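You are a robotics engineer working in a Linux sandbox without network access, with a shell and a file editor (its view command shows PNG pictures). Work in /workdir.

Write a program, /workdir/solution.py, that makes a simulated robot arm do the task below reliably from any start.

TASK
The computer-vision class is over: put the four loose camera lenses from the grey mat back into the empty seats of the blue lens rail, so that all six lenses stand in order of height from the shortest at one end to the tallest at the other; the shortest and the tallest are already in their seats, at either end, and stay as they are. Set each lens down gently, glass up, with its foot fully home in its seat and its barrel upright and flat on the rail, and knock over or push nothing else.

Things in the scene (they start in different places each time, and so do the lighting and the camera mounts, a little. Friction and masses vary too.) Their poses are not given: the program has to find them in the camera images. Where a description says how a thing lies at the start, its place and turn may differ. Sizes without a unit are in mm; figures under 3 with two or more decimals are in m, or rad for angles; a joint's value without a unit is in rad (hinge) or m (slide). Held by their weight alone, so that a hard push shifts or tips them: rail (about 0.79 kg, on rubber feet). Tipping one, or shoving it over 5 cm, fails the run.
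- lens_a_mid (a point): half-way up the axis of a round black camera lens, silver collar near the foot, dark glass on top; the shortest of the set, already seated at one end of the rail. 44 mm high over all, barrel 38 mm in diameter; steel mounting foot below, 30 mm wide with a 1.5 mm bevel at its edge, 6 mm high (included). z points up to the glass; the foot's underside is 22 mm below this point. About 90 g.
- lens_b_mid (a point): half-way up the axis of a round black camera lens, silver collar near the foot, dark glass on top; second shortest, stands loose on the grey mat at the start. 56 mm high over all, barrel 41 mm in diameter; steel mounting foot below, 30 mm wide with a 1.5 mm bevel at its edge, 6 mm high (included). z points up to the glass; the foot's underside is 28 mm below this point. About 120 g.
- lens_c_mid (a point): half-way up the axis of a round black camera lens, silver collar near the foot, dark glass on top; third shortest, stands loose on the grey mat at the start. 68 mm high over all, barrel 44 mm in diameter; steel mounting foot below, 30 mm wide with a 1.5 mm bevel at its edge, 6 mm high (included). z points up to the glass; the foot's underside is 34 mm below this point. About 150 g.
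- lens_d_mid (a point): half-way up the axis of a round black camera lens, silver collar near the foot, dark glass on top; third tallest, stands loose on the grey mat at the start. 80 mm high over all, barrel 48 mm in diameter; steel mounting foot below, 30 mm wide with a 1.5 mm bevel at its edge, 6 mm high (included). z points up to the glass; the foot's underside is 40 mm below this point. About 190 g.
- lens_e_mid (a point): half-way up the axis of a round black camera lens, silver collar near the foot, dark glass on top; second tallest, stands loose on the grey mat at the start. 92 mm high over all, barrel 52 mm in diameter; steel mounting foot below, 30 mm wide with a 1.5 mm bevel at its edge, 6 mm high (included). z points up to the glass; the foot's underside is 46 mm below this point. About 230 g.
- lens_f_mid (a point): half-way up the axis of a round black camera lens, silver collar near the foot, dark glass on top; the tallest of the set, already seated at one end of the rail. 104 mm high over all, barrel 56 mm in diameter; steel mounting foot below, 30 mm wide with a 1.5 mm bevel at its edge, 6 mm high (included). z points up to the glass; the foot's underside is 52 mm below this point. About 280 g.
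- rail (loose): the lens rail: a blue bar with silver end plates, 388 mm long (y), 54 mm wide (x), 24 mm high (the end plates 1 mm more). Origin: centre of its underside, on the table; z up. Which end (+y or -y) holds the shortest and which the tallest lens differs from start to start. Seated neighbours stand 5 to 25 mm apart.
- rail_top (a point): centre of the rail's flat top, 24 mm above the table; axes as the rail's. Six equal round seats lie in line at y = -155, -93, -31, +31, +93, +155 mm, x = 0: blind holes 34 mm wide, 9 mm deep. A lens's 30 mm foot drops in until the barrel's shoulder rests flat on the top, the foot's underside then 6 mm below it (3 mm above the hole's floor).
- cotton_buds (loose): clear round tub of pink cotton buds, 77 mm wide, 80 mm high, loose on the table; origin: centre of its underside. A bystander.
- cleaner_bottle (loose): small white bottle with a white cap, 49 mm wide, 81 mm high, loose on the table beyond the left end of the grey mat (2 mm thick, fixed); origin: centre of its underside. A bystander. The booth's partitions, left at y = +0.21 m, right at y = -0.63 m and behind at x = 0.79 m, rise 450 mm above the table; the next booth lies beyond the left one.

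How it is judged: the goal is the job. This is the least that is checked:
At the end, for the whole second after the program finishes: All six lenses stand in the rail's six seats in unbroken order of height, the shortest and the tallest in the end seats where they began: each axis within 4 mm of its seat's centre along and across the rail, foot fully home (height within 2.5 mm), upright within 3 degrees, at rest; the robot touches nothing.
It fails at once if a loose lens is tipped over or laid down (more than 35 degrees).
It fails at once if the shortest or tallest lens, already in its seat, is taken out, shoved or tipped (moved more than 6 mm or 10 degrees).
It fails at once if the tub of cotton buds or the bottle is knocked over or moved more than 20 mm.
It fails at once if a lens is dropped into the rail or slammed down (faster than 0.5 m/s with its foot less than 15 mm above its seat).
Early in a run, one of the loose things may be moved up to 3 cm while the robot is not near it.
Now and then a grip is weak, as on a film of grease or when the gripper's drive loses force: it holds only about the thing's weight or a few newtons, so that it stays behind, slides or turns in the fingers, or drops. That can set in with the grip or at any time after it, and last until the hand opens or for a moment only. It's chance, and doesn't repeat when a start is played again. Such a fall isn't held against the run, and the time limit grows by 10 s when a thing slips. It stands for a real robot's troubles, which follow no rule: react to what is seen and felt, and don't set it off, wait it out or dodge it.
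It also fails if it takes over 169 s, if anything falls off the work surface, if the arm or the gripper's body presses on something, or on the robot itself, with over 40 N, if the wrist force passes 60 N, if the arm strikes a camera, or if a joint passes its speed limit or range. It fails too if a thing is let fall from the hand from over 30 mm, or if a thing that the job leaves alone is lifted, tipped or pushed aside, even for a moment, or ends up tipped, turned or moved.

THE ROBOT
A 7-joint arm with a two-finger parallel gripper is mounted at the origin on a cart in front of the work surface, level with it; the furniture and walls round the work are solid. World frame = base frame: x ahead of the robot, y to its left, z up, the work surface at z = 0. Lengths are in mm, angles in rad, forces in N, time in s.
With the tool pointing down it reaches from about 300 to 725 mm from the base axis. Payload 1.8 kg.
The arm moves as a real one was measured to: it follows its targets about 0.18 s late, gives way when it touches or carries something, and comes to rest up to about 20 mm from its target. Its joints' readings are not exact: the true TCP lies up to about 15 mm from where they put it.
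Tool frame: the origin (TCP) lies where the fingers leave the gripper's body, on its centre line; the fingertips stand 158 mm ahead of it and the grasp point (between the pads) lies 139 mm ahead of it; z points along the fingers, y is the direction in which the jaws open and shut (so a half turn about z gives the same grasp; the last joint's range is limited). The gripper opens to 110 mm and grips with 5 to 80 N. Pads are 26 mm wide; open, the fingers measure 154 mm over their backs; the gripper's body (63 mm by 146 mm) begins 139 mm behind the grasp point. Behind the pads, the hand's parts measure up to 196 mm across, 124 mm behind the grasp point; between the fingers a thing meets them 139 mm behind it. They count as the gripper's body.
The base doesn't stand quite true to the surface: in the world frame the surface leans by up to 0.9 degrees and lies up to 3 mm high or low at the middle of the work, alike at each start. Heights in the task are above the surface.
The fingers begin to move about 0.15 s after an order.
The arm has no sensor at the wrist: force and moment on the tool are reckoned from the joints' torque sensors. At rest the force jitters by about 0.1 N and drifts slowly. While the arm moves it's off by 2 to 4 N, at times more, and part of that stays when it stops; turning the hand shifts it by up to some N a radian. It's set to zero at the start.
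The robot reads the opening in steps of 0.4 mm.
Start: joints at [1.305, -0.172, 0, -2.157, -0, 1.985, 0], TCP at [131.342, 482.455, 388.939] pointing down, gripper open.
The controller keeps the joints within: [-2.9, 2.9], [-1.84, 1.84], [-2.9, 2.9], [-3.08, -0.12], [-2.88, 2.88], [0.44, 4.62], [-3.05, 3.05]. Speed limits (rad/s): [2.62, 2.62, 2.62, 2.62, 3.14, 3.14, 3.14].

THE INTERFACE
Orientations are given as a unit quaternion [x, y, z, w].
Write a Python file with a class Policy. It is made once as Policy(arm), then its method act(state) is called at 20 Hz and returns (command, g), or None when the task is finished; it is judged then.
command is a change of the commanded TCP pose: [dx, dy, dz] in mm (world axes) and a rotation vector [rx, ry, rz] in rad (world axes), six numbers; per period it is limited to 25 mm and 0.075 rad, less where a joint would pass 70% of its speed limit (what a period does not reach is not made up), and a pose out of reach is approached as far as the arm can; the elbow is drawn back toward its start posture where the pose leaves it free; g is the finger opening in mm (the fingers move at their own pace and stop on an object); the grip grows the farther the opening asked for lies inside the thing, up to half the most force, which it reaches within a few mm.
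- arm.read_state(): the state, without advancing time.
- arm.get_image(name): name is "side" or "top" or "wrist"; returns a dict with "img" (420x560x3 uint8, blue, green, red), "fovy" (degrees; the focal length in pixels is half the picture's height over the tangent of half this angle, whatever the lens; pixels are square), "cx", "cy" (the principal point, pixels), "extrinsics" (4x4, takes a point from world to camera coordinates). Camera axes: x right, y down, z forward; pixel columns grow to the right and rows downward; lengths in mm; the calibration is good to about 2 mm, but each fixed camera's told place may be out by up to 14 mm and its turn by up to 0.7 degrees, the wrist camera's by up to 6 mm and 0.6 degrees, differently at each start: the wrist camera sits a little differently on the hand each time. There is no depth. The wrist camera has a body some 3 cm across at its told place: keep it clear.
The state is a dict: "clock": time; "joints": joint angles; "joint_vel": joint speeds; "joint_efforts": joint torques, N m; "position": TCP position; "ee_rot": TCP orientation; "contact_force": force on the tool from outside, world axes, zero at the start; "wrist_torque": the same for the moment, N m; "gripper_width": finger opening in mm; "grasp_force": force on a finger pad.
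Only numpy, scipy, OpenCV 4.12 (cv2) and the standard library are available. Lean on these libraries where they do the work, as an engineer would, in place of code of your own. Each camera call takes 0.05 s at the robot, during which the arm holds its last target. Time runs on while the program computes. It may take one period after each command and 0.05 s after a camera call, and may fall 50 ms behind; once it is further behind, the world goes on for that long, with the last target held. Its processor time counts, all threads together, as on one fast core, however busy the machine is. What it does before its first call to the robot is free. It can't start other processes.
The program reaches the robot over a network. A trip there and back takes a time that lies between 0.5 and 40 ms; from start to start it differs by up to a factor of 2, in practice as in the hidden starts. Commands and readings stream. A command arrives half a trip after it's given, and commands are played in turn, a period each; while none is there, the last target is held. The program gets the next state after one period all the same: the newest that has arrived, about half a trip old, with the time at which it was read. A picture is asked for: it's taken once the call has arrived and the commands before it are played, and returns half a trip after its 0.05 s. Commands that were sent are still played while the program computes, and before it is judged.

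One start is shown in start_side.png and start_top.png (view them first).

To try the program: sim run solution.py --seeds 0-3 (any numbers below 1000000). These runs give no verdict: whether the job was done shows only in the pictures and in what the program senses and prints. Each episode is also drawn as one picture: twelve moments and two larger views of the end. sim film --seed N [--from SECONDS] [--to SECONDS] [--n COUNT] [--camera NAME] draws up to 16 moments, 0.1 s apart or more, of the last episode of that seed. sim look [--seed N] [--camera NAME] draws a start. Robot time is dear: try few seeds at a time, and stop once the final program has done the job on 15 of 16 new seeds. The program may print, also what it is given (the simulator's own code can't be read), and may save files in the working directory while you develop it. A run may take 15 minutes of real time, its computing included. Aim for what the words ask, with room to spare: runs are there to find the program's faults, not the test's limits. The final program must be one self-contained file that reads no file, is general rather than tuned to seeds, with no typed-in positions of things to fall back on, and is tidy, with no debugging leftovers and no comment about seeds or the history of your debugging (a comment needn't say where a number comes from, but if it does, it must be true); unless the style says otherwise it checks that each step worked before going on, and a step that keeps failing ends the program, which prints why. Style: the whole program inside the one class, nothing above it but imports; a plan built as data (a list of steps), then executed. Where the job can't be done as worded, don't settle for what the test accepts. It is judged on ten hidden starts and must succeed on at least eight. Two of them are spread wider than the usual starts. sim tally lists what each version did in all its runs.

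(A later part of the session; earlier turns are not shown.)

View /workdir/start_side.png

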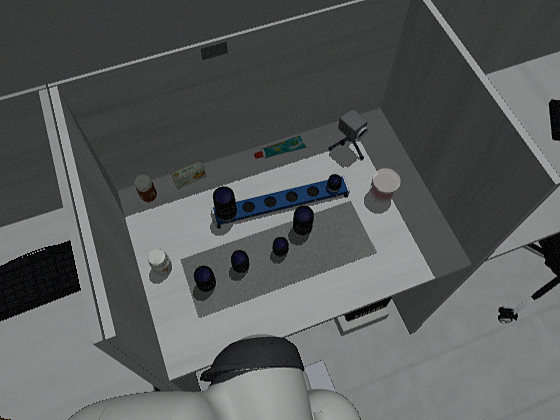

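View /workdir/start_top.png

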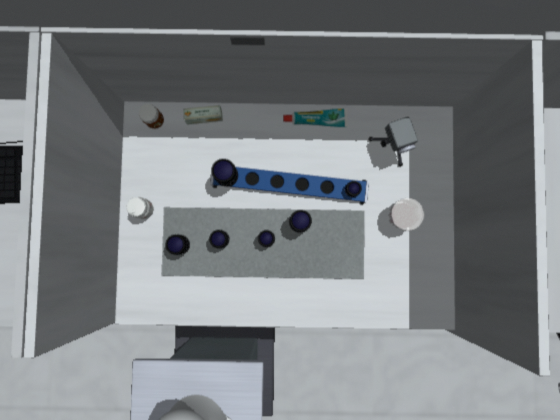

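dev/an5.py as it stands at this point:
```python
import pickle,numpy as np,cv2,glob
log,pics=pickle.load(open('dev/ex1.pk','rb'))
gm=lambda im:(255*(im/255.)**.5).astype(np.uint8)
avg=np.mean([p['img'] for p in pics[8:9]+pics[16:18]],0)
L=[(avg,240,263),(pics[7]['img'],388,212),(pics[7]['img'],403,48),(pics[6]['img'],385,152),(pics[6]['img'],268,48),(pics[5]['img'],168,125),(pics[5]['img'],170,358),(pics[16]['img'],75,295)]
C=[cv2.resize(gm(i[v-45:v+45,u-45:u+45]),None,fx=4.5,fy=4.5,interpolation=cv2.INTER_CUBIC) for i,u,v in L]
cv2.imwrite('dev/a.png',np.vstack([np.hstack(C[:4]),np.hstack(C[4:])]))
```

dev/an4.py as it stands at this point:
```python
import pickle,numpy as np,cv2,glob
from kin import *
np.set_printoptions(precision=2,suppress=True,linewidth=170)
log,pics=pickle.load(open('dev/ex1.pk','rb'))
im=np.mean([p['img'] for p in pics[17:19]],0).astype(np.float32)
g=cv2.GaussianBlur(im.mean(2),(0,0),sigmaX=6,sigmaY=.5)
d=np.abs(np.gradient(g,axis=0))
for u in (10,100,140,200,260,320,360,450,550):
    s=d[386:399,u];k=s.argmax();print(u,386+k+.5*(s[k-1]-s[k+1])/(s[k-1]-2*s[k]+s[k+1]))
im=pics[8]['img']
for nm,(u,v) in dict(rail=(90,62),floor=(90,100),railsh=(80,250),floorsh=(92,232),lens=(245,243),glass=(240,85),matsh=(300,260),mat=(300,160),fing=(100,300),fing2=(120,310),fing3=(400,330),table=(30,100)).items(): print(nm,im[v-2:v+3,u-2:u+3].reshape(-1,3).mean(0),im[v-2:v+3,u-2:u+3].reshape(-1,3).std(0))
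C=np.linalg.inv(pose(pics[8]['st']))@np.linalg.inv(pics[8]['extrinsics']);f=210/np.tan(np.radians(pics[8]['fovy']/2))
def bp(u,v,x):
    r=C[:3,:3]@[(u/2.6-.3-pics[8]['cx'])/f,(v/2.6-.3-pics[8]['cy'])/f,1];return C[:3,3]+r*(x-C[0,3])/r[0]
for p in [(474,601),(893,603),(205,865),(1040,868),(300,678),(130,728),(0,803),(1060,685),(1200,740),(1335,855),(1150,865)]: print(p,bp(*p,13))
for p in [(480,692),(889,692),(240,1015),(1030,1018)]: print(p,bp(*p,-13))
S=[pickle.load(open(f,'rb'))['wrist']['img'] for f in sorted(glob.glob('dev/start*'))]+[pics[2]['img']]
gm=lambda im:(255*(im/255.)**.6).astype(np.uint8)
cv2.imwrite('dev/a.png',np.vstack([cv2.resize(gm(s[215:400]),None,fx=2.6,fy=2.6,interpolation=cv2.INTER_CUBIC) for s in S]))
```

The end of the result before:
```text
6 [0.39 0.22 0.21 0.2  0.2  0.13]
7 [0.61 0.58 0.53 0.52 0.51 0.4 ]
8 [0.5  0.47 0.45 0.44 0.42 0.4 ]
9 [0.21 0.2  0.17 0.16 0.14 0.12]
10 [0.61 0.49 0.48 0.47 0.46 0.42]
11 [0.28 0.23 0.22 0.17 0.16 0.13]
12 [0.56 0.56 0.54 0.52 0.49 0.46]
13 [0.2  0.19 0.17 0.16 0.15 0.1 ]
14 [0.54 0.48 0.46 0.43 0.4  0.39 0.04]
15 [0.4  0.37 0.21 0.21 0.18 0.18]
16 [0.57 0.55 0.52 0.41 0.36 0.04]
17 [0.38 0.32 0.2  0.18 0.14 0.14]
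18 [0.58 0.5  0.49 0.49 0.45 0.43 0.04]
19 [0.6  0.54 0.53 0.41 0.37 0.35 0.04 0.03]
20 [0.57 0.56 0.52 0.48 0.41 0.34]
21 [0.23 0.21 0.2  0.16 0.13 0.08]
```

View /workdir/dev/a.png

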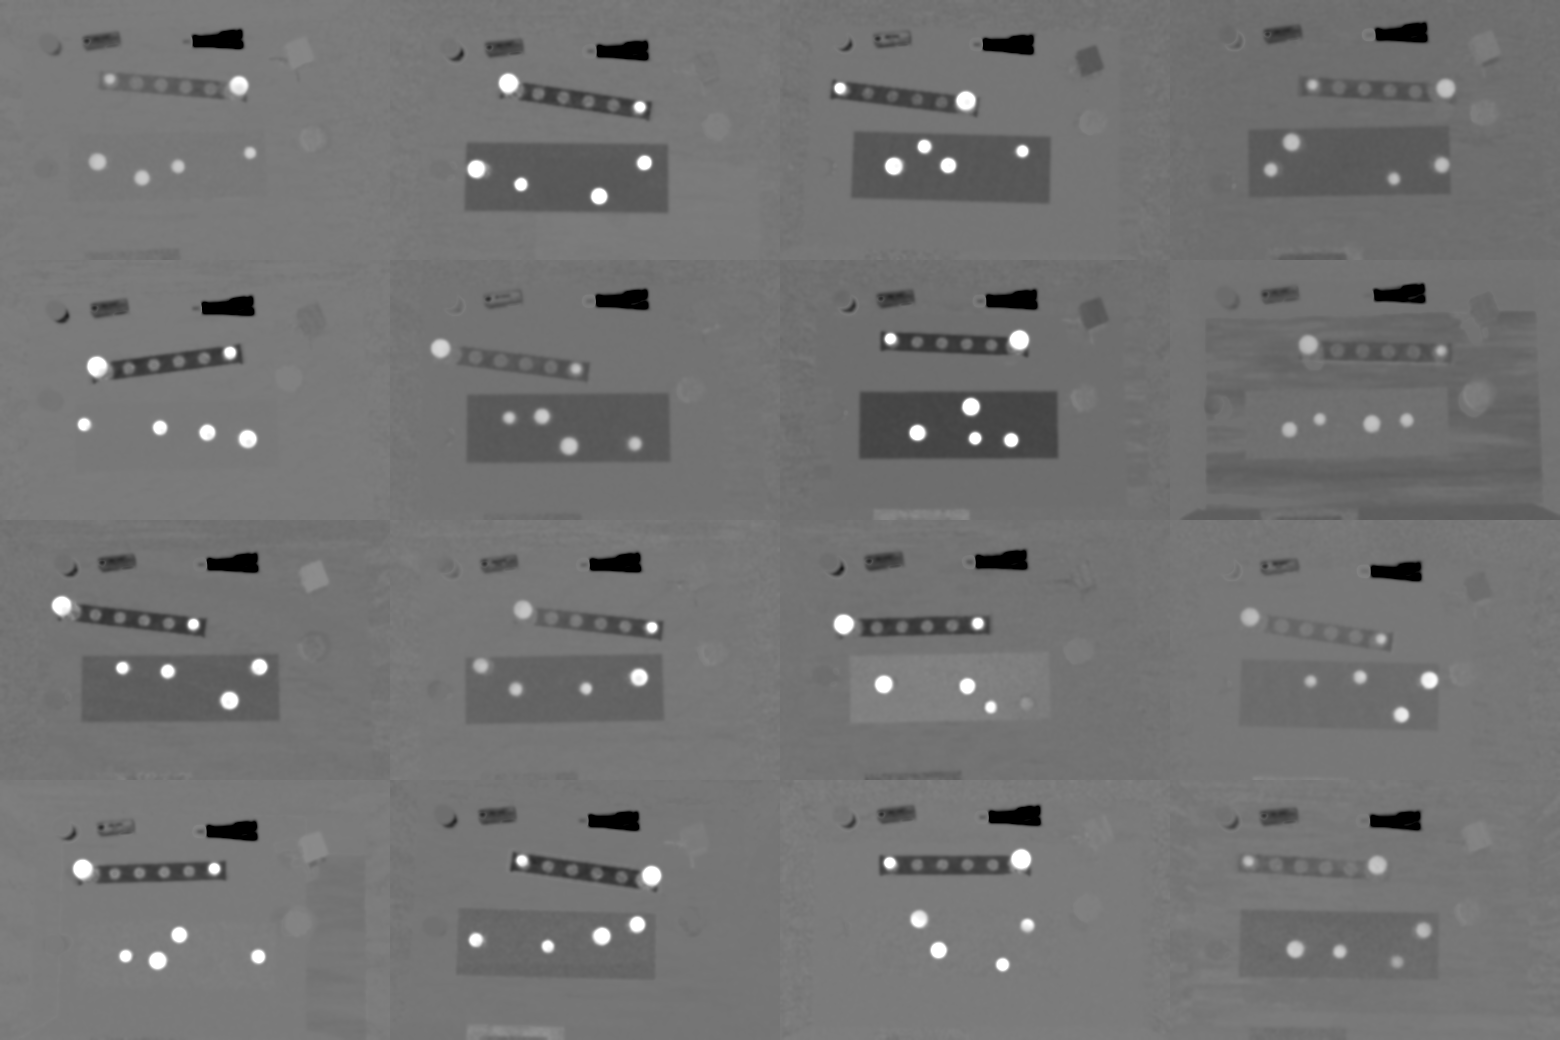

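```bash
cd /workdir; cat > solution.py <<'E'
import collections
import itertools

import cv2
import numpy as np
from scipy import ndimage
from scipy.optimize import least_squares
from scipy.spatial.transform import Rotation


class Policy:
    """Puts the four loose lenses into the rail in order of height.

    Everything is located by fitting its outline to pictures from the wrist camera. Poses are
    4x4 matrices in mm with z up: the hand's has its origin at the grasp point and the jaws along
    y, a lens's lies under its foot, the rail's at the centre of its top with x away from the robot.
    Steps are generators that yield one command a period and raise RuntimeError when they fail.
    """

    # The things
    RADIUS = dict(a=19.0, b=20.5, c=22.0, d=24.0, e=26.0, f=28.0)
    HEIGHT = dict(a=44.0, b=56.0, c=68.0, d=80.0, e=92.0, f=104.0)
    LOOSE = "bcde"
    FOOT_HEIGHT = 6.0
    COLLAR_TOP = 14.0
    GLASS_RIM = 6.0
    SEAT_Y = (-155.0, -93.0, -31.0, 31.0, 93.0, 155.0)
    SEAT_RADIUS, SEAT_DEPTH = 17.0, 9.0
    RAIL_HALF_WIDTH, RAIL_HEIGHT = 27.0, 24.0
    MAT_HEIGHT = 2.0

    # The robot. LINKS: offset, length and twist (in quarter turns) before each joint.
    PERIOD = 0.05
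    LINKS = ((0, 333, 0), (0, 0, -1), (0, 316, 1), (82.5, 0, 1), (-82.5, 384, -1), (0, 0, 1), (88, 0, 1))
    TOOL_TO_HAND = np.array([[1.0, 0, 0, 0], [0, -1, 0, 0], [0, 0, -1, 139], [0, 0, 0, 1]])
    TIP = -19.0
    FULL_OPENING = 110.0
    FRICTION = np.array([5, 12, 5, 11, 9, 8, 12]) * 1e-3  # rad of target error spent on joint friction

    # The motion
    OVER_PARTITION = 505.0
    OVERVIEW = (445.0, -150.0, 480.0)  # the wrist camera sees the whole booth from here
    CRUISE = 165.0
    SKIM = 10.0  # of a carried foot over the rail's top
    STAND_OFF = 62.0  # beside the seat, where the carried lens doesn't hide it
    JAW_MARGIN = 22.0
    ATTEMPTS = 5

    def __init__(self, arm):
        self.arm = arm
        self.state = None
        self.program = self._run()
        self.opening = self.FULL_OPENING
        self.mount = self.mount_fix = None
        self.rail = None
        self.seat_y = {}
        self.loose = {}
        self.seated = set("af")
        self.held = self.in_hand = None
        self.failures = collections.Counter()
        self.goal = self.expected = self.sent = self.recent = self.clock = None
        self.trim = np.zeros(7)

    def act(self, state):
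        self.state = state
        command = next(self.program, None)
        return None if command is None else (command, self.opening)

    # ------------------------------------------------------------------ the plan

    def _run(self):
        self._hold_here()
        self.sent = self._tool()
        opening_steps = [(self._calibrate, None), (self._enter_booth, None), (self._survey, None)]
        if (yield from self._execute(opening_steps)):
            transfer = (self._approach, self._grasp, self._carry, self._insert, self._release)
            plan = [(step, name) for name in self._order() for step in transfer]
            if (yield from self._execute(plan)):
                print("Done: all six lenses stand in their seats.")

    def _execute(self, plan):
        """Runs (step, lens) pairs; after a failure, recovers and goes back as far as needed."""
        index = 0
        while index < len(plan):
            step, name = plan[index]
            try:
                yield from step(name) if name else step()
                index += 1
            except RuntimeError as reason:
                label = f"{step.__name__[1:]} {name or ''}".strip()
                print(f"{self.state['clock']:.1f} s: {label} failed: {reason}")
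                self.failures[step, name] += 1
                give_up = self.failures[step, name] >= self.ATTEMPTS
                if name:
                    yield from self._recover(name, give_up)
                    index = plan.index((self._carry if self.held else self._approach, name))
                if give_up:
                    print(f"Stopped: {label} keeps failing: {reason}")
                    return False
        return True

    def _order(self):
        """The tallest first, as their seats are the tightest, unless other lenses are in the way."""
        loose, seated, order = dict(self.loose), set(self.seated), []
        while loose:
            costs = {}
            for name, pose in loose.items():
                obstacles = self._obstacles(name, loose, seated)
                yaw, room = self._grasp_yaw(name, obstacles)
                hindrance = self._route(name, pose[:3, 3], yaw, obstacles)[1]
                costs[name] = hindrance + 30 * max(0, 10 - room) - 8 * self.HEIGHT[name]
            order.append(min(costs, key=costs.get))
            seated.add(order[-1])
            del loose[order[-1]]
        return order

    # ------------------------------------------------------------------ the steps

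    def _calibrate(self):
        """Finds how the wrist camera really sits on the hand from the outline of the fingers."""
        yield from self._wait(0.1)
        picture = self.arm.get_image("wrist")
        self.mount = np.linalg.inv(self._hand()) @ np.linalg.inv(picture["extrinsics"])
        self.mount_fix = np.eye(4)
        view = self._view(picture)
        pieces = []
        for side in (1, -1):
            y = side * self.FULL_OPENING / 2
            for a, b, count in (((13, y + 11 * side, 4), (13, y + side, -17), 10),
                                ((11, y, self.TIP), (-11, y, self.TIP), 12),
                                ((-13, y, -15), (-13, y, 90), 30)):
                pieces.append(self._line(*((a, b) if side < 0 else (b, a)), count))
        outline = [("finger", *map(np.vstack, zip(*pieces)), 0.0, 0.3)]
        unmasked = np.ones(picture["img"].shape[:2], bool)
        fit = self._fit(view, lambda pose: outline, view["hand"], (5, 5, 5, .5, .5, .5), (22, 10, 4, 3), unmasked)
        if fit["quality"] < 0.6:
            raise RuntimeError("the fingers can't be made out in the wrist picture")
        true_mount = np.linalg.inv(fit["pose"]) @ view["camera"]
        self.mount_fix, self.mount = np.linalg.inv(self.mount) @ true_mount, true_mount

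    def _enter_booth(self):
        """Goes over the left partition."""
        x, y = self.goal[:2, 3]
        yield from self._move(self._upright((x, y, self.OVER_PARTITION), self._yaw(self.goal)), 300)
        yield from self._wait(0.2)
        if self._hand()[2, 3] < self.OVER_PARTITION - 25:
            raise RuntimeError("the hand is not high enough to clear the partition")
        yield from self._move(self._upright((*self.OVERVIEW[:2], self.OVER_PARTITION), 0), 400)

    def _survey(self):
        """Finds the rail and tells the loose lenses apart by size, in one picture from above."""
        shift = 15.0 * self.failures[self._survey, None] * (-1) ** self.failures[self._survey, None]
        self.opening = self.FULL_OPENING
        yield from self._move(self._upright(np.add(self.OVERVIEW, (shift, 2 * shift, 0)), 0), 300)
        yield from self._settle(3.0)
        view = self._look()
        spots = self._glass_spots(view)[:6]
        self.loose = {}
        self._find_rail(view, spots)
        for name in self.seated:
            top = self._project(view, self._seat(name), [[0, 0, self.HEIGHT[name]]])
            spots = spots[np.linalg.norm(spots - top, axis=1) > 15]
        names = [name for name in self.LOOSE if name not in self.seated]
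        if len(spots) != len(names):
            raise RuntimeError(f"{len(spots)} loose lenses seen, not {len(names)}")
        spots = sorted(spots, key=lambda spot: self._apparent_size(view, spot))
        fits = {name: self._fit_standing(view, name, spot, self._mat_level()) for name, spot in zip(names, spots)}
        if any(fit["quality"] < 0.35 for fit in fits.values()):
            raise RuntimeError("a loose lens doesn't show the outline of a standing one")
        self.loose = {name: fit["pose"] for name, fit in fits.items()}

    def _approach(self, name):
        """Hovers over the lens and looks again at it, at its neighbours and at the rail."""
        if name not in self.loose:
            yield from self._survey()
        for _ in range(3):
            yaw = self._grasp_yaw(name, self._obstacles(name))[0]
            self.opening = self.FULL_OPENING
            yield from self._move(self._upright((*self.loose[name][:2, 3], self._mat_level() + self.CRUISE), yaw), 300)
            yield from self._settle(3.0)
            view = self._look()
            fit = self._fit_rail(view, (6, 6, 4, .5, .3, 1), (12, 5, 2))
            if fit["count"] > 60 and fit["quality"] < 0.45:
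                self.loose = {}
                raise RuntimeError("the rail is no longer where it was")
            if name not in self._update_loose(view):
                self.loose = {}
                raise RuntimeError("the lens is not where it was")
            if np.linalg.norm(self.loose[name][:2, 3] - self.goal[:2, 3]) < 15:
                return
        raise RuntimeError("the lens's place doesn't stay the same")

    def _grasp(self, name):
        """Grips the barrel just above its middle."""
        diameter = 2 * self.RADIUS[name]
        yaw = self._grasp_yaw(name, self._obstacles(name))[0]
        above_foot = (0, 0, self._grip_height(name))
        self.opening = diameter + self.JAW_MARGIN
        yield from self._move(self._upright((*self.loose[name][:2, 3], self.goal[2, 3]), yaw), 150)
        yield from self._move(self._upright(self.loose[name][:3, 3] + above_foot, yaw), 130, guard=12)
        yield from self._settle(1.5)
        fit = self._fit_lens(self._look(), name, self.loose[name], (5, 5, 5, 1, 1), (14, 5, 2))
        if fit["quality"] < 0.5:
            raise RuntimeError("the lens isn't seen between the fingers")
        self.loose[name] = fit["pose"]
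        yield from self._move(self._upright(fit["pose"][:3, 3] + above_foot, yaw), 40, guard=12)
        yield from self._settle(0.8)
        yield from self._close(name)
        self.held, self.in_hand = name, np.linalg.inv(self._hand()) @ self.loose[name]
        width = self.state["gripper_width"]
        felt = min(self.loose, key=lambda other: abs(2 * self.RADIUS[other] - width))
        if felt != name and abs(2 * self.RADIUS[felt] - width) < 1.2:
            self.loose[name], self.loose[felt] = self.loose[felt], self.loose[name]
            self.held = None
            raise RuntimeError(f"it is as wide as lens {felt}")
        self.in_hand = self._find_in_hand(self._look())

    def _carry(self, name):
        """Takes the lens, as low as the things around allow, to a point beside its seat."""
        foot = (self._hand() @ self.in_hand)[:3, 3]
        waypoints = self._route(name, foot, self._yaw(self.goal), self._obstacles(name))[0]
        for (*point, yaw), speed in zip(waypoints, (60, 120, 120)):
            yield from self._move(self._holding(self._upright(point, yaw)), speed, guard=12)
        yield from self._settle(1.5)

    def _insert(self, name):
        """Measures lens and seat in one picture, moves over the seat and lowers until it touches."""
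        view = self._look()
        self.in_hand = self._check_grip(view)
        fit = self._fit_rail(view, (5, 5, 2.5, .5, .2, .7), (14, 5, 2))
        if fit["count"] < 25 or fit["quality"] < 0.5:
            raise RuntimeError("the seat can't be made out")
        self.rail = fit["pose"]
        skim = self.FOOT_HEIGHT + self.SKIM
        height = max(skim, (np.linalg.inv(self._seat(name)) @ self.goal @ self.in_hand)[2, 3])
        yield from self._move(self._over_seat(name, height), 60, guard=8)
        yield from self._move(self._over_seat(name, skim), 60, guard=8)
        yield from self._settle(1.0)
        view = self._look()
        self.in_hand = self._check_grip(view)
        fit = self._fit_rail(view, (.6, .6, 1, .2, .1, .2), (3, 2))
        if fit["count"] >= 25 and fit["quality"] >= 0.6:
            self.rail = fit["pose"]
        yield from self._move(self._over_seat(name, skim - 1), 30, guard=8)
        yield from self._settle(0.5)
        yield from self._lower(self._over_seat(name, -5))
        self.in_hand = self._find_in_hand(self._look())
        proud = (np.linalg.inv(self._seat(name)) @ self._hand() @ self.in_hand)[2, 3]
        if proud > 3.2:
            yield from self._move(self._over_seat(name, skim), 40)
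            raise RuntimeError(f"the foot stopped {proud:.1f} mm short of home")

    def _release(self, name):
        """Lets go, sees that the lens stands in its seat and lifts the hand clear."""
        yield from self._let_go(name)
        fit = self._fit_lens(self._look(), name, self.loose[name], (3, 3, 4, 3, 3), (10, 4, 2))
        self.loose[name] = fit["pose"]
        error = np.linalg.inv(self._seat(name)) @ fit["pose"]
        if fit["quality"] < 0.4 or np.hypot(*error[:2, 3]) > 4.5 or error[2, 3] > 4 or self._tilt(error) > 5:
            raise RuntimeError("the lens doesn't stand home in its seat")
        self.seated.add(name)
        del self.loose[name]
        yield from self._rise()

    def _recover(self, name, give_up):
        """Leaves the lens either firmly held, or standing with the hand clear above it."""
        self._hold_here()
        if self.held:
            yield from self._wait(0.2)
            try:
                self.in_hand = self._find_in_hand(self._look())
                lens = self._hand() @ self.in_hand
                support = self._upright((*lens[:2, 3], self._mat_level() - 6), 0)
                support[:3, :3] = Rotation.from_euler("z", self._yaw(self.goal)).as_matrix()
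                yield from self._lower(self._holding(support))
            except RuntimeError as reason:
                print(f"  setting it down: {reason}")
            yield from self._let_go(name)
        yield from self._rise()

    # ------------------------------------------------------------------ the grip

    def _grip_height(self, name):
        return self.HEIGHT[name] / 2 + 10

    def _close(self, name):
        self.opening = 2 * self.RADIUS[name] - 10
        yield from self._wait(0.7)

    def _let_go(self, name):
        self.loose[name] = self._hand() @ self.in_hand
        self.held = None
        self.opening = 2 * self.RADIUS[name] + self.JAW_MARGIN
        yield from self._wait(0.5)

    def _find_in_hand(self, view):
        """The held lens's pose in the hand."""
        if self.state["gripper_width"] < 2 * self.RADIUS[self.held] - 5:
            raise RuntimeError("the fingers are empty")
        fit = self._fit_lens(view, self.held, view["hand"] @ self.in_hand, (4, 1, 4, .7, 2), (10, 4, 2))
        if fit["quality"] < 0.5:
            raise RuntimeError("the lens isn't seen where it was gripped")
        return np.linalg.inv(view["hand"]) @ fit["pose"]

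    def _check_grip(self, view):
        """The same, failing if the lens has moved in the hand."""
        in_hand = self._find_in_hand(view)
        top = (0, 0, self.HEIGHT[self.held], 1)
        if np.linalg.norm((in_hand - self.in_hand) @ top) > 3.5:
            raise RuntimeError("the lens slipped in the fingers")
        return in_hand

    def _holding(self, lens):
        """The hand pose that puts the held lens at this pose, whose yaw stands for the hand's."""
        spin = self._upright((0, 0, 0), self._yaw(self.in_hand))
        return lens @ spin @ np.linalg.inv(self.in_hand)

    # ------------------------------------------------------------------ places and routes

    def _seat(self, name):
        """The pose of a lens that is home."""
        return self.rail @ self._upright((0, self.seat_y[name], -self.FOOT_HEIGHT), 0)

    def _over_seat(self, name, height):
        """The hand pose with the jaws across the rail and the lens this far above home."""
        return self._holding(self._seat(name) @ self._upright((0, 0, height), -np.pi / 2))

    def _mat_level(self):
        return self.rail[2, 3] - self.RAIL_HEIGHT + self.MAT_HEIGHT

    def _obstacles(self, name, loose=None, seated=None):
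        """Rows of x, y, radius and top of the other lenses; the loose ones' places are less sure."""
        loose, seated = loose or self.loose, seated or self.seated
        things = [(other, pose, 5) for other, pose in loose.items() if other != name]
        things += [(other, self._seat(other), 0) for other in sorted(seated)]
        return np.array([(*pose[:2, 3], self.RADIUS[other] + margin, pose[2, 3] + self.HEIGHT[other])
                         for other, pose, margin in things])

    def _clearance(self, name, opening, points, obstacles):
        """The gap from each obstacle to the hand with its lens at points (foot's x, y, z; yaw)."""
        tips = self._grip_height(name) + self.TIP
        # Rounded boxes, open at the top: half length, half width, rounding, underside over the foot.
        boxes = ((0, 0, self.RADIUS[name], 0), (13, opening / 2 + 22, 0, tips),
                 (14, opening / 2 + 38, 0, tips + 60), (32, 98, 0, tips + 135))
        x, y, z, yaw = np.moveaxis(points, -1, 0)[..., None]
        dx, dy = obstacles[:, 0] - x, obstacles[:, 1] - y
        cos, sin = np.cos(yaw), np.sin(yaw)
        along, across = abs(cos * dx + sin * dy), abs(cos * dy - sin * dx)
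        gaps = [np.maximum(np.hypot(np.maximum(along - length, 0), np.maximum(across - width, 0))
                           - rounding - obstacles[:, 2], z + underside - obstacles[:, 3])
                for length, width, rounding, underside in boxes]
        return np.min(gaps, axis=0)

    def _grasp_yaw(self, name, obstacles):
        """The turn of the hand nearest to that at the rail with room for the fingers, and the room."""
        foot = self.loose[name][:3, 3]
        opening = 2 * self.RADIUS[name] + self.JAW_MARGIN
        turns = np.radians(np.arange(-70, 91, 5))
        yaws = turns - np.pi / 2
        points = np.c_[np.tile(foot, (len(yaws), 1)), yaws]
        room = self._clearance(name, opening, points, obstacles).min(axis=1)
        # The bottle, the tub or the partition may stand just beyond the outermost lenses.
        ys = [pose[1, 3] for pose in self.loose.values()]
        reach = (opening / 2 + 22) * abs(np.sin(turns)) + 13 * np.cos(turns)
        room = np.minimum(room, 65 + min(max(ys) - foot[1], foot[1] - min(ys)) - reach)
        best = np.argmax(np.minimum(room, 15) - 2 * abs(turns))
        return yaws[best], room[best]

    def _route(self, name, foot, yaw, obstacles):
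        """Waypoints (foot's x, y, z; yaw) up, round the obstacles and to beside the seat; their hindrance."""
        seat = self._seat(name)
        seat_yaw = self._yaw(seat) - np.pi / 2
        ys = [foot[1], seat[1, 3], *(pose[1, 3] for pose in self.loose.values())]
        vias = np.array([(x, y) for x in np.arange(340, seat[0, 3] - 40, 25)
                         for y in np.arange(min(ys), max(ys), 25)]).reshape(-1, 2)
        vias = vias[(vias - seat[:2, 3]) @ seat[:2, 0] < -self.STAND_OFF]
        routes = []
        for along in (0, 20, -20):
            stage = (seat @ (-self.STAND_OFF, along, 0, 1))[:2]
            for via in (foot[:2], stage, *vias):
                for via_yaw in (yaw, seat_yaw):
                    routes.append([(*foot[:2], 0, yaw), (*via, 0, via_yaw),
                                   (*stage, 0, seat_yaw), (*seat[:2, 3], 0, seat_yaw)])
        routes = np.array(routes)
        legs = np.diff(routes, axis=1)
        lengths = np.hypot(np.linalg.norm(legs[..., :2], axis=2), 60 * legs[..., 3])
        effort = lengths.sum(axis=1) + 3 * lengths[:, 2] + 30 * (lengths > 1).sum(axis=1)
        points = routes[:, :-1, None] + legs[:, :, None] * np.linspace(0, 1, 16)[:, None]
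        for extra in (0, 45, 85, 110):
            height = max(seat[2, 3] + self.FOOT_HEIGHT + self.SKIM + extra, foot[2])
            points[..., 2] = routes[..., 2] = height
            gaps = self._clearance(name, 2 * self.RADIUS[name], points, obstacles).min(axis=(1, 2))
            hindrance = 10 * np.maximum(0, 15 - gaps).sum(axis=1) + 1000 * (gaps.min(axis=1) < 6)
            best = np.argmin(effort + hindrance)
            if gaps[best].min() >= 6:
                break
        return routes[best, :3], hindrance[best] + 15 * extra

    # ------------------------------------------------------------------ finding things

    def _look(self):
        return self._view(self.arm.get_image("wrist"))

    def _view(self, picture):
        """The camera's pose and, for each kind of outline, an image that rises across it outward."""
        blue, green, red = cv2.split(cv2.GaussianBlur(picture["img"].astype(np.float32), (0, 0), 0.8))
        purple = cv2.GaussianBlur(np.minimum(blue - green, blue - 3 * green + 2 * red), (0, 0), 1.5)
        camera = np.linalg.inv(picture["extrinsics"]) @ self.mount_fix
        return dict(camera=camera, hand=camera @ np.linalg.inv(self.mount),
                    focal=blue.shape[0] / 2 / np.tan(np.radians(picture["fovy"]) / 2),
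                    centre=np.array([picture["cx"], picture["cy"]]),
                    purple=purple / (green + 20),
                    finger=(blue - red) / 30,
                    barrel=np.log((blue + green + red) / 3 + 20) / 2,
                    glass=(green - blue) / (green + 20),
                    seat=(blue - red) / (blue + red + 20),
                    rail=(red - blue) / 60)

    def _glass_spots(self, view):
        """Pixels at the middle of the lenses' purple glass, the clearest first."""
        size = 0.6 * view["focal"] * 17 / (view["camera"][2, 3] - 80)
        purple = np.clip(view["purple"], 0, 0.25)
        blobs = cv2.GaussianBlur(purple, (0, 0), size) - cv2.GaussianBlur(purple, (0, 0), 2 * size)
        rows, columns = np.nonzero((blobs == ndimage.maximum_filter(blobs, int(6 * size))) & (blobs > 0.008))
        return np.c_[columns, rows][np.argsort(-blobs[rows, columns])].astype(float)

    def _find_rail(self, view, spots):
        """Takes the two lenses with the most blue between them for the ends, and fits the rail there."""
        grid = np.array(list(itertools.product((-22, 0, 22), np.arange(-124, 125, 15.5), (0,))))
        candidates = []
        for pair in itertools.combinations(spots, 2):
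            ends = sorted(pair, key=lambda spot: self._apparent_size(view, spot))
            short, tall = (self._on_level(view, spot, self.RAIL_HEIGHT - self.FOOT_HEIGHT + self.HEIGHT[name])
                           for spot, name in zip(ends, "af"))
            if abs(np.linalg.norm((tall - short)[:2]) - 2 * self.SEAT_Y[-1]) < 25:
                sign = 1 if tall[1] > short[1] else -1
                dx, dy = sign * (tall - short)[:2]
                pose = self._upright((*(tall + short)[:2] / 2, self.RAIL_HEIGHT), np.arctan2(-dx, dy))
                blueness = self._sample(view["seat"], self._project(view, pose, grid)[None]).mean()
                candidates.append((blueness, sign, pose))
        if not candidates:
            raise RuntimeError("no two lenses stand a rail's length apart")
        _, sign, self.rail = max(candidates, key=lambda candidate: candidate[0])
        self.seat_y = {name: sign * y for name, y in zip("abcdef", self.SEAT_Y)}
        fit = self._fit_rail(view, (10, 10, 6, .7, .2, 2), (6, 3, 2))
        if fit["count"] < 25 or fit["quality"] < 0.5:
            raise RuntimeError("the rail's seats can't be made out")
        self.rail = fit["pose"]

    def _apparent_size(self, view, spot):
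        """How far, in mm, the outline of the lens at this spot lies outside that of a middling one."""
        sizes = view.setdefault("sizes", {})
        if tuple(spot) not in sizes:
            foot = self._on_level(view, spot, self.HEIGHT["d"]) - (0, 0, self.HEIGHT["d"])
            fit = self._fit(view, lambda pose: self._lens_outline(view, "d", pose, 5.0), self._upright(foot, 0),
                            (10, 10, .1, .1, .1, .1), (6, 4, 3), self._visible(view, [], True))
            sizes[tuple(spot)] = fit["swell"].mean()
        return sizes[tuple(spot)]

    def _update_loose(self, view):
        """Refits the loose lenses that are in the picture, even if moved a little; returns their names."""
        spots, found = self._glass_spots(view), []
        for name, pose in self.loose.items():
            top = (pose @ (0, 0, self.HEIGHT[name], 1))[:3]
            for spot in spots[:8]:
                if np.linalg.norm(self._on_level(view, spot, top[2]) - top) < 42:
                    fit = self._fit_standing(view, name, spot, pose[2, 3])
                    if fit["quality"] > 0.45 and fit["count"] > 50:
                        self.loose[name] = fit["pose"]
                        found.append(name)
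                        break
        return found

    def _fit_standing(self, view, name, spot, level):
        top = self._on_level(view, spot, level + self.HEIGHT[name])
        return self._fit_lens(view, name, self._upright((*top[:2], level), 0), (8, 8, 3, .5, .5), (8, 4, 2))

    def _fit_lens(self, view, name, pose, spread, reaches):
        beside_jaws = abs((np.linalg.inv(view["hand"]) @ pose)[1, 3]) > 12
        visible = self._visible(view, [item for item in self._lenses(view) if item[0] != name], beside_jaws)
        pose = pose @ self._upright((0, 0, 0), self._yaw(view["hand"]) - self._yaw(pose))
        return self._fit(view, lambda at: self._lens_outline(view, name, at, 0.4), pose,
                         (*spread, .1), reaches, visible)

    def _fit_rail(self, view, spread, reaches):
        return self._fit(view, lambda at: self._rail_outline(view, at), self.rail,
                         spread, reaches, self._visible(view, self._lenses(view), True))

    def _lenses(self, view):
        poses = {**self.loose, **{name: self._seat(name) for name in self.seated}}
        if self.held:
            poses[self.held] = view["hand"] @ self.in_hand
        return list(poses.items())

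    def _visible(self, view, lenses, mask_fingers):
        """The pixels that these lenses and the hand don't cover."""
        solids = [(pose, np.vstack([self._ring(self.RADIUS[name] + 2, z) for z in (self.FOOT_HEIGHT, self.HEIGHT[name])]))
                  for name, pose in lenses]
        profile = ((0, self.TIP), (12, 4), (24, 39), (40, 67), (70, 130), (0, 130))
        for side in (1, -1) if mask_fingers else ():
            solids.append((view["hand"], [(x, side * (self.state["gripper_width"] / 2 + y), z)
                                          for x in (-14, 14) for y, z in profile]))
        covered = np.zeros(view["purple"].shape, np.uint8)
        for pose, points in solids:
            pixels = np.clip(self._project(view, pose, points), -5000, 5000)
            cv2.fillConvexPoly(covered, cv2.convexHull(pixels.astype(np.int32)), 1)
        covered[-35:] = 1
        return cv2.dilate(covered, np.ones((7, 7), np.uint8)) == 0

    # ------------------------------------------------------------------ outlines and their fit
    # An outline is a list of (image, starts, ends, swell, spread of swell): short pieces of edge that
    # run anticlockwise as seen, and by how many pixels the blurred edge is expected to show outside them.

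    def _lens_outline(self, view, name, pose, spread):
        radius, height = self.RADIUS[name], self.HEIGHT[name]
        rims = np.vstack([self._ring(radius, self.COLLAR_TOP), self._ring(radius, height)])
        pixels = self._project(view, pose, rims).astype(np.float32)
        hull = rims[cv2.convexHull(pixels, clockwise=True, returnPoints=False)[:, 0]]
        pieces = [self._line(a, b, 1 if a[2] == b[2] else 8) for a, b in zip(hull, np.roll(hull, -1, axis=0))]
        glass = self._ring(radius - self.GLASS_RIM, height)
        return [("barrel", *map(np.vstack, zip(*pieces)), -1.0, spread),
                ("glass", glass, np.roll(glass, -1, axis=0), 0.0, 2 * spread)]

    def _rail_outline(self, view, pose):
        """The floors of the empty seats as far as their rims show them, and the rail's sharp sides."""
        camera = (np.linalg.inv(pose) @ view["camera"])[:3, 3]
        seats, sides = [], []
        for name in set(self.LOOSE) - self.seated:
            centre = np.array([0, self.seat_y[name], 0])
            starts = self._ring(self.SEAT_RADIUS, 0)
            starts[starts @ (camera - centre) < 0, 2] = -self.SEAT_DEPTH
            ends = np.roll(starts, -1, axis=0)
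            level = starts[:, 2] == ends[:, 2]
            seats.append((starts[level] + centre, ends[level] + centre))
        for side in (1, -1):
            if side * camera[0] < self.RAIL_HALF_WIDTH:
                corner = side * np.array([self.RAIL_HALF_WIDTH, 180, 0])
                sides.append(self._line(corner * (1, -1, 1), corner, 90))
        return [("seat", *map(np.vstack, zip(*seats)), -1.0, 0.25),
                ("rail", *map(np.vstack, zip(*sides)), 0.0, 0.25)]

    def _fit(self, view, outline, guess, spread, reaches, visible):
        """Moves a pose, within its spread (mm, degrees), until its outline lies on the picture's edges.

        Returns the pose, the swells, the count of edge pieces in sight and the share of them that agree.
        """
        parts = outline(guess)
        prior = np.r_[np.zeros(6), [part[3] for part in parts]]
        spread = np.r_[spread, [part[4] for part in parts]]

        def posed(x):
            return guess @ self._moved(np.eye(4), np.r_[x[:3], np.radians(x[3:6])])

        def misfit(x):
            return ((edges - self._project(view, posed(x), points)) * normals).sum(axis=1) - x[6 + kind]

        def residuals(x):
            return np.r_[misfit(x), 0.7 * (x - prior) / spread]

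        def loss(z):
            """Cauchy for the edges, plain squares for the prior."""
            edge = np.arange(len(z)) < len(points)
            return np.where(edge, [np.log1p(z), 1 / (1 + z), 0 * z], [z, 1 + 0 * z, 0 * z])

        x = prior
        for reach in reaches:
            found = [self._edges(view, view[image], starts, ends, posed(x), reach, visible)
                     for image, starts, ends, _, _ in outline(posed(x))]
            kind = np.repeat(np.arange(len(found)), [len(part[0]) for part in found])
            points, edges, normals = (np.vstack([part[k] for part in found]) for k in range(3))
            count = sum(part[3] for part in found)
            if len(points) < 10:
                return dict(pose=guess, swell=prior[6:], count=count, quality=0.0)
            x = least_squares(residuals, x, loss=loss, f_scale=max(0.5, reach / 6), x_scale=spread,
                              ftol=1e-3, max_nfev=12).x
        return dict(pose=posed(x), swell=x[6:], count=count, quality=(abs(misfit(x)) < 1).sum() / count)

    def _edges(self, view, image, starts, ends, pose, reach, visible):
        """Looks across each piece for the steepest rise: model points, edge pixels, normals, count in sight."""
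        points = (starts + ends) / 2
        pixels = self._project(view, pose, points)
        along = self._project(view, pose, ends) - self._project(view, pose, starts)
        normals = along[:, ::-1] * (-1, 1) / (np.linalg.norm(along, axis=1, keepdims=True) + 1e-9)
        seen = ((pixels > 4) & (pixels < np.subtract(image.shape[::-1], 5))).all(axis=1)
        seen[seen] = visible[tuple(pixels[seen].astype(int).T[::-1])]
        points, pixels, normals = points[seen], pixels[seen], normals[seen]
        if not seen.any():
            return points, pixels, normals, 0
        profiles = self._sample(image, pixels[:, None] + normals[:, None] * np.arange(-reach - 3, reach + 4)[:, None])
        rise = profiles[:, 2:] - profiles[:, :-2]
        peak = rise[:, 1:-1].argmax(axis=1) + 1
        before, top, after = (rise[np.arange(len(peak)), peak + k] for k in (-1, 0, 1))
        offset = peak - reach - 2 + np.clip((before - after) / 2 / np.minimum(before - 2 * top + after, -1e-6), -1, 1)
        clear = top > max(0.015, 0.25 * np.median(top))
        return points[clear], (pixels + normals * offset[:, None])[clear], normals[clear], len(points)

    # ------------------------------------------------------------------ moving

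    def _tool(self):
        pose = np.eye(4)
        pose[:3, :3] = Rotation.from_quat(self.state["ee_rot"]).as_matrix()
        pose[:3, 3] = self.state["position"]
        return pose

    def _hand(self):
        return self._tool() @ self.TOOL_TO_HAND

    def _jacobian(self):
        """Of the grasp point, in mm and rad."""
        frame, point, columns = np.eye(4), self._hand()[:3, 3], []
        for (offset, length, twist), angle in zip(self.LINKS, self.state["joints"]):
            frame = frame @ self._moved(np.eye(4), (offset, 0, 0, twist * np.pi / 2, 0, 0))
            frame = frame @ self._upright((0, 0, length), angle)
            columns.append(np.r_[np.cross(frame[:3, 2], point - frame[:3, 3]), frame[:3, 2]])
        return np.array(columns).T

    def _hold_here(self):
        self.goal = self.expected = self._hand()
        self.recent = collections.deque([self.goal] * 4, maxlen=4)
        self.clock = self.state["clock"]

    def _servo(self, goal):
        """One period's command toward a hand pose, making up for each joint's friction and sag."""
        periods = min(12, round((self.state["clock"] - self.clock) / self.PERIOD))
        for pose in [self.goal] * (periods - 1) + [goal]:
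            self.recent.append(pose)
            self.expected = self._moved(self.expected, 0.35 * self._twist(self.expected, self.recent[0]))
        jacobian = self._jacobian()
        inverse = np.linalg.pinv(jacobian)
        error = inverse @ self._twist(self._hand(), self.expected)
        speed = inverse @ self._twist(self.goal, goal) / self.PERIOD
        gain = 3.0 * self.PERIOD / (1 + np.linalg.norm(speed) / 0.3)
        self.trim = np.clip(self.trim + gain * np.clip(error, -0.01, 0.01), -0.06, 0.06)
        offset = self.trim + 0.3 * error + self.FRICTION * np.clip(error / 0.005 + speed / 0.02, -1, 1)
        target = self._moved(goal, jacobian @ offset) @ np.linalg.inv(self.TOOL_TO_HAND)
        command = self._twist(self.sent, target)
        command /= max(1, np.linalg.norm(command[:3]) / 24, np.linalg.norm(command[3:]) / 0.07)
        self.sent, self.goal, self.clock = self._moved(self.sent, command), goal, self.state["clock"]
        return command

    def _wait(self, seconds):
        for _ in range(round(seconds / self.PERIOD)):
            yield self._servo(self.goal)

    def _settle(self, tolerance):
        """Waits, for a limited time, until the hand rests this near its goal."""
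        steady = 0
        for _ in range(30):
            yield self._servo(self.goal)
            error = self._twist(self._hand(), self.goal)
            near = np.linalg.norm(error[:3] * (1, 1, 0.5)) < tolerance and np.linalg.norm(error[3:]) < 0.012 * tolerance
            steady = steady + 1 if near else 0
            if steady == 3:
                return

    def _move(self, goal, speed, guard=None):
        """Moves straight with this top speed; if guarded, watches the force and a held lens."""
        start, force = self.goal, self.state["contact_force"]
        twist = self._twist(start, goal)
        distance, angle = np.linalg.norm(twist[:3]), np.linalg.norm(twist[3:])
        seconds = np.pi / 2 * max(distance / speed, angle / 1.1, np.sqrt(distance / 400), np.sqrt(angle / 2))
        periods = max(1, round(seconds / self.PERIOD))
        for period in range(1, periods + 1):
            yield self._servo(self._moved(start, twist * (1 - np.cos(np.pi * period / periods)) / 2))
            if guard and np.linalg.norm(self.state["contact_force"] - force) > guard:
                raise RuntimeError("the hand met something")
            if guard and self.held and period % 5 == 0:
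                self._check_grip(self._look())

    def _lower(self, goal):
        """Creeps toward a pose below until the held lens bears on something, then eases off."""
        start = self.goal
        twist = self._twist(start, goal)
        periods = max(1, round(np.linalg.norm(twist[:3]) / 14 / self.PERIOD))
        forces, trims = [self.state["contact_force"][2]], [self.trim]
        for period in range(1, periods + 12):
            yield self._servo(self._moved(start, twist * min(1, period / periods)))
            forces.append(self.state["contact_force"][2])
            trims.append(self.trim)
            behind = self._hand()[2, 3] - self.expected[2, 3]
            if forces[-1] - np.median(forces) > (5 if behind > 1.5 else 9):
                break
        self.trim = trims[max(0, len(trims) - 8)]
        self._hold_here()
        yield from self._wait(0.15)

    def _rise(self):
        height = max(self.goal[2, 3], self._mat_level() + self.CRUISE)
        yield from self._move(self._moved(self.goal, (0, 0, height - self.goal[2, 3], 0, 0, 0)), 160)

    # ------------------------------------------------------------------ geometry

    @staticmethod
    def _upright(point, yaw):
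        cos, sin = np.cos(yaw), np.sin(yaw)
        return np.array([[cos, -sin, 0, point[0]], [sin, cos, 0, point[1]], [0, 0, 1, point[2]], [0, 0, 0, 1]])

    @staticmethod
    def _yaw(pose):
        return np.arctan2(pose[1, 0], pose[0, 0])

    @staticmethod
    def _tilt(pose):
        return np.degrees(np.arccos(min(1, pose[2, 2])))

    @staticmethod
    def _twist(start, end):
        """The shift and the rotation vector, in world axes, from one pose to another."""
        return np.r_[end[:3, 3] - start[:3, 3], Rotation.from_matrix(end[:3, :3] @ start[:3, :3].T).as_rotvec()]

    @staticmethod
    def _moved(pose, twist):
        moved = pose.copy()
        moved[:3, :3] = cv2.Rodrigues(np.array(twist[3:], float))[0] @ pose[:3, :3]
        moved[:3, 3] += twist[:3]
        return moved

    @staticmethod
    def _ring(radius, z):
        angles = np.linspace(0, 2 * np.pi, 48, endpoint=False)
        return np.c_[radius * np.cos(angles), radius * np.sin(angles), np.full(48, float(z))]

    @staticmethod
    def _line(start, end, count):
        points = np.linspace(start, end, count + 1)
        return points[:-1], points[1:]

    @staticmethod
    def _project(view, pose, points):
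        to_camera = np.linalg.solve(view["camera"], pose)
        points = points @ to_camera[:3, :3].T + to_camera[:3, 3]
        return view["focal"] * points[:, :2] / np.maximum(points[:, 2:], 1) + view["centre"]

    @staticmethod
    def _on_level(view, pixel, z):
        """The point at height z that shows at this pixel."""
        ray = view["camera"][:3, :3] @ np.r_[(pixel - view["centre"]) / view["focal"], 1]
        return view["camera"][:3, 3] + ray * (z - view["camera"][2, 3]) / ray[2]

    @staticmethod
    def _sample(image, pixels):
        return cv2.remap(image, pixels.astype(np.float32), None, cv2.INTER_LINEAR, borderMode=cv2.BORDER_REPLICATE)
E
cat > dev/wrap.py <<'E'

import pickle as _pk, time as _t, copy as _cp, traceback as _tb
np.set_printoptions(precision=2,suppress=True,linewidth=170)
_Base=Policy
class Policy(_Base):
    def __init__(s,arm):
        super().__init__(arm); s.L=dict(st=[],pics=[],fits=[],ev=[]); s.tag=''
    def act(s,st):
        try: r=super().act(st)
        except Exception: _tb.print_exc(); r=None
        if s.goal is not None: s.L['st'].append((st,s.goal,s.expected,s.trim,s.opening,s.tag))
        if r is None or st['clock']>165 and not hasattr(s,'sv'):
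            s.sv=1; fn='/workdir/dev/logs/%d.pk'%(_t.time()*10%1e7); _pk.dump(s.L,open(fn,'wb')); print('log',fn)
        return r
    def _view(s,p):
        v=super()._view(p)
        s.L['pics'].append(dict(p=p,tag=s.tag,snap=_cp.deepcopy({k:getattr(s,k) for k in 'state mount mount_fix rail seat_y loose seated held in_hand'.split()})));return v
    def _fit(s,view,outline,guess,spread,reaches,visible):
        t=_t.process_time();f=super()._fit(view,outline,guess,spread,reaches,visible)
        pix=[s._project(view,f['pose'],(a+b)/2) for _,a,b,_,_ in outline(f['pose'])]
        s.L['fits'].append(dict(f,pic=len(s.L['pics'])-1,kind=outline(guess)[0][0],guess=guess,hand=view['hand'],pix=np.vstack(pix),t=s.state['clock'],tag=s.tag,cpu=_t.process_time()-t,reaches=reaches));return f
    def _order(s):
        o=super()._order();print('order',o,'rail',s.rail[:3,3],'fix',s._twist(np.eye(4),s.mount_fix)*[1,1,1,57,57,57]);return o
    def _route(s,*a):
        r=super()._route(*a)
        if s.held: s.L['ev'].append(r); 
        if s.held and r[1]>400: print('  high route',r[0][0,2],r[1])
        return r
    def _lower(s,goal):
        s.tag+='/low'; i=len(s.L['st']); yield from super()._lower(goal)
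        F=np.array([x[0]['contact_force'] for x in s.L['st'][i:]]);F=F-F[0]
        e=np.linalg.inv(s._seat(s.held))@s._hand()@s.in_hand
        print('%.1f'%s.state['clock'],s.held,'low: foot',e[:3,3],'Fmax',abs(F).max(0),end=' ')
    def _release(s,n):
        s.tag='release '+n
        e=np.linalg.inv(s._seat(n))@s._hand()@s.in_hand;print('| seen',e[:3,3],'tilt %.1f'%s._tilt(e),end=' ')
        try: yield from super()._release(n)
        finally:
            f=s.L['fits'][-1];e=np.linalg.inv(s._seat(n))@f['pose'];print('| free',e[:3,3],'tilt %.1f q %.2f'%(s._tilt(e),f['quality']))
    _release.__name__='_release'
def _mk(n):
    def g(s,*a):
        s.tag=n[1:]+' '+str(a[0] if a else ''); return (yield from getattr(_Base,n)(s,*a))
    g.__name__=n; return g
for _n in '_calibrate _enter_booth _survey _approach _grasp _carry _insert _recover'.split(): setattr(Policy,_n,_mk(_n))
E
mkdir -p dev/logs; cat > dev/go.sh <<'E'
cd /workdir; cat solution.py dev/wrap.py $2 > dev/dbg.py; sim run dev/dbg.py --seeds $1
E
cat > dev/off.py <<'E'
import sys,pickle,glob,numpy as np,cv2
sys.path.insert(0,'/workdir');from solution import Policy
np.set_printoptions(precision=2,suppress=True,linewidth=170)
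log,pics=pickle.load(open('dev/ex1.pk','rb'))
for pic in [pickle.load(open(f,'rb'))['wrist'] for f in sorted(glob.glob('dev/start*'))]+[pics[2]]:
    class A:
        def get_image(s,n): return pic
    p=Policy(A());p.state=log[0][0];p._hold_here();p.sent=p._tool()
    for c in p._calibrate(): pass
    print(p._twist(np.eye(4),p.mount_fix)*[1,1,1,57,57,57])
import time
p.state=pics[3]['st'];t=time.time();v=p._view(pics[3]);print(time.time()-t);s=p._glass_spots(v);print(s,[p._apparent_size(v,x) for x in s],time.time()-t)
p._find_rail(v,s[:6]);print(p.rail,p.seat_y)
p.loose={n:p._upright(x,0) for n,x in dict(b=(450,-160,2),d=(452,-4,2),e=(425,-300,2),c=(425,-375,2)).items()}
print(p._update_loose(v),time.time()-t);t=time.time();print(p._order(),time.time()-t)
for n in 'bcde':
    o=p._obstacles(n);y=p._grasp_yaw(n,o);print(y,p._route(n,p.loose[n][:3,3],y[0],o))
E
python3 dev/off.py
```

```text
[ 4.61 -1.92  4.59 -0.08 -0.06  0.42]
[-2.42 -3.25  4.76 -0.14  0.33  0.38]
[-0.18 -3.91  2.81 -0.25 -0.28 -0.2 ]
0.016260862350463867
[[300. 232.]
 [305. 120.]
 [332.   0.]
 [192. 246.]
 [205.  13.]] [np.float64(-0.6680637118981159), np.float64(-3.922794775910175), np.float64(1.4640539211285901), np.float64(-3.318279844402953), np.float64(2.7222811672964666)] 0.25653648376464844
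[[   0.99    0.14    0.    596.35]
 [  -0.14    0.99    0.   -132.16]
 [   0.     -0.      1.     24.  ]
 [   0.      0.      0.      1.  ]] {'a': 155.0, 'b': 93.0, 'c': 31.0, 'd': -31.0, 'e': -93.0, 'f': -155.0}
['b', 'd', 'e'] 0.38824963569641113
['e', 'd', 'c', 'b'] 0.6033942699432373
(np.float64(-1.5707963267948966), np.float64(64.29294958481304)) (array([[ 451.01, -165.2 ,   33.76,   -1.57],
       [ 451.01, -165.2 ,   33.76,   -1.57],
       [ 544.92,  -51.38,   33.76,   -1.71]]), np.float64(0.0))
(np.float64(-1.5707963267948966), np.float64(20.372179017617214)) (array([[ 425.  , -375.  ,  118.92,   -1.57],
       [ 425.  , -375.  ,  118.92,   -1.57],
       [ 536.44, -112.8 ,  118.92,   -1.71]]), np.float64(1275.0))
(np.float64(-1.5707963267948966), np.float64(52.0)) (array([[ 455.73,  -10.25,   34.09,   -1.57],
       [ 455.73,  -10.25,   34.09,   -1.57],
       [ 533.43, -134.59,   34.09,   -1.71]]), np.float64(0.0))
(np.float64(-1.5707963267948966), np.float64(20.372179017617214)) (array([[ 425.57, -301.63,   34.25,   -1.57],
       [ 425.57, -301.63,   34.25,   -1.57],
       [ 522.21, -215.82,   34.25,   -1.71]]), np.float64(72.66082882016065))
```

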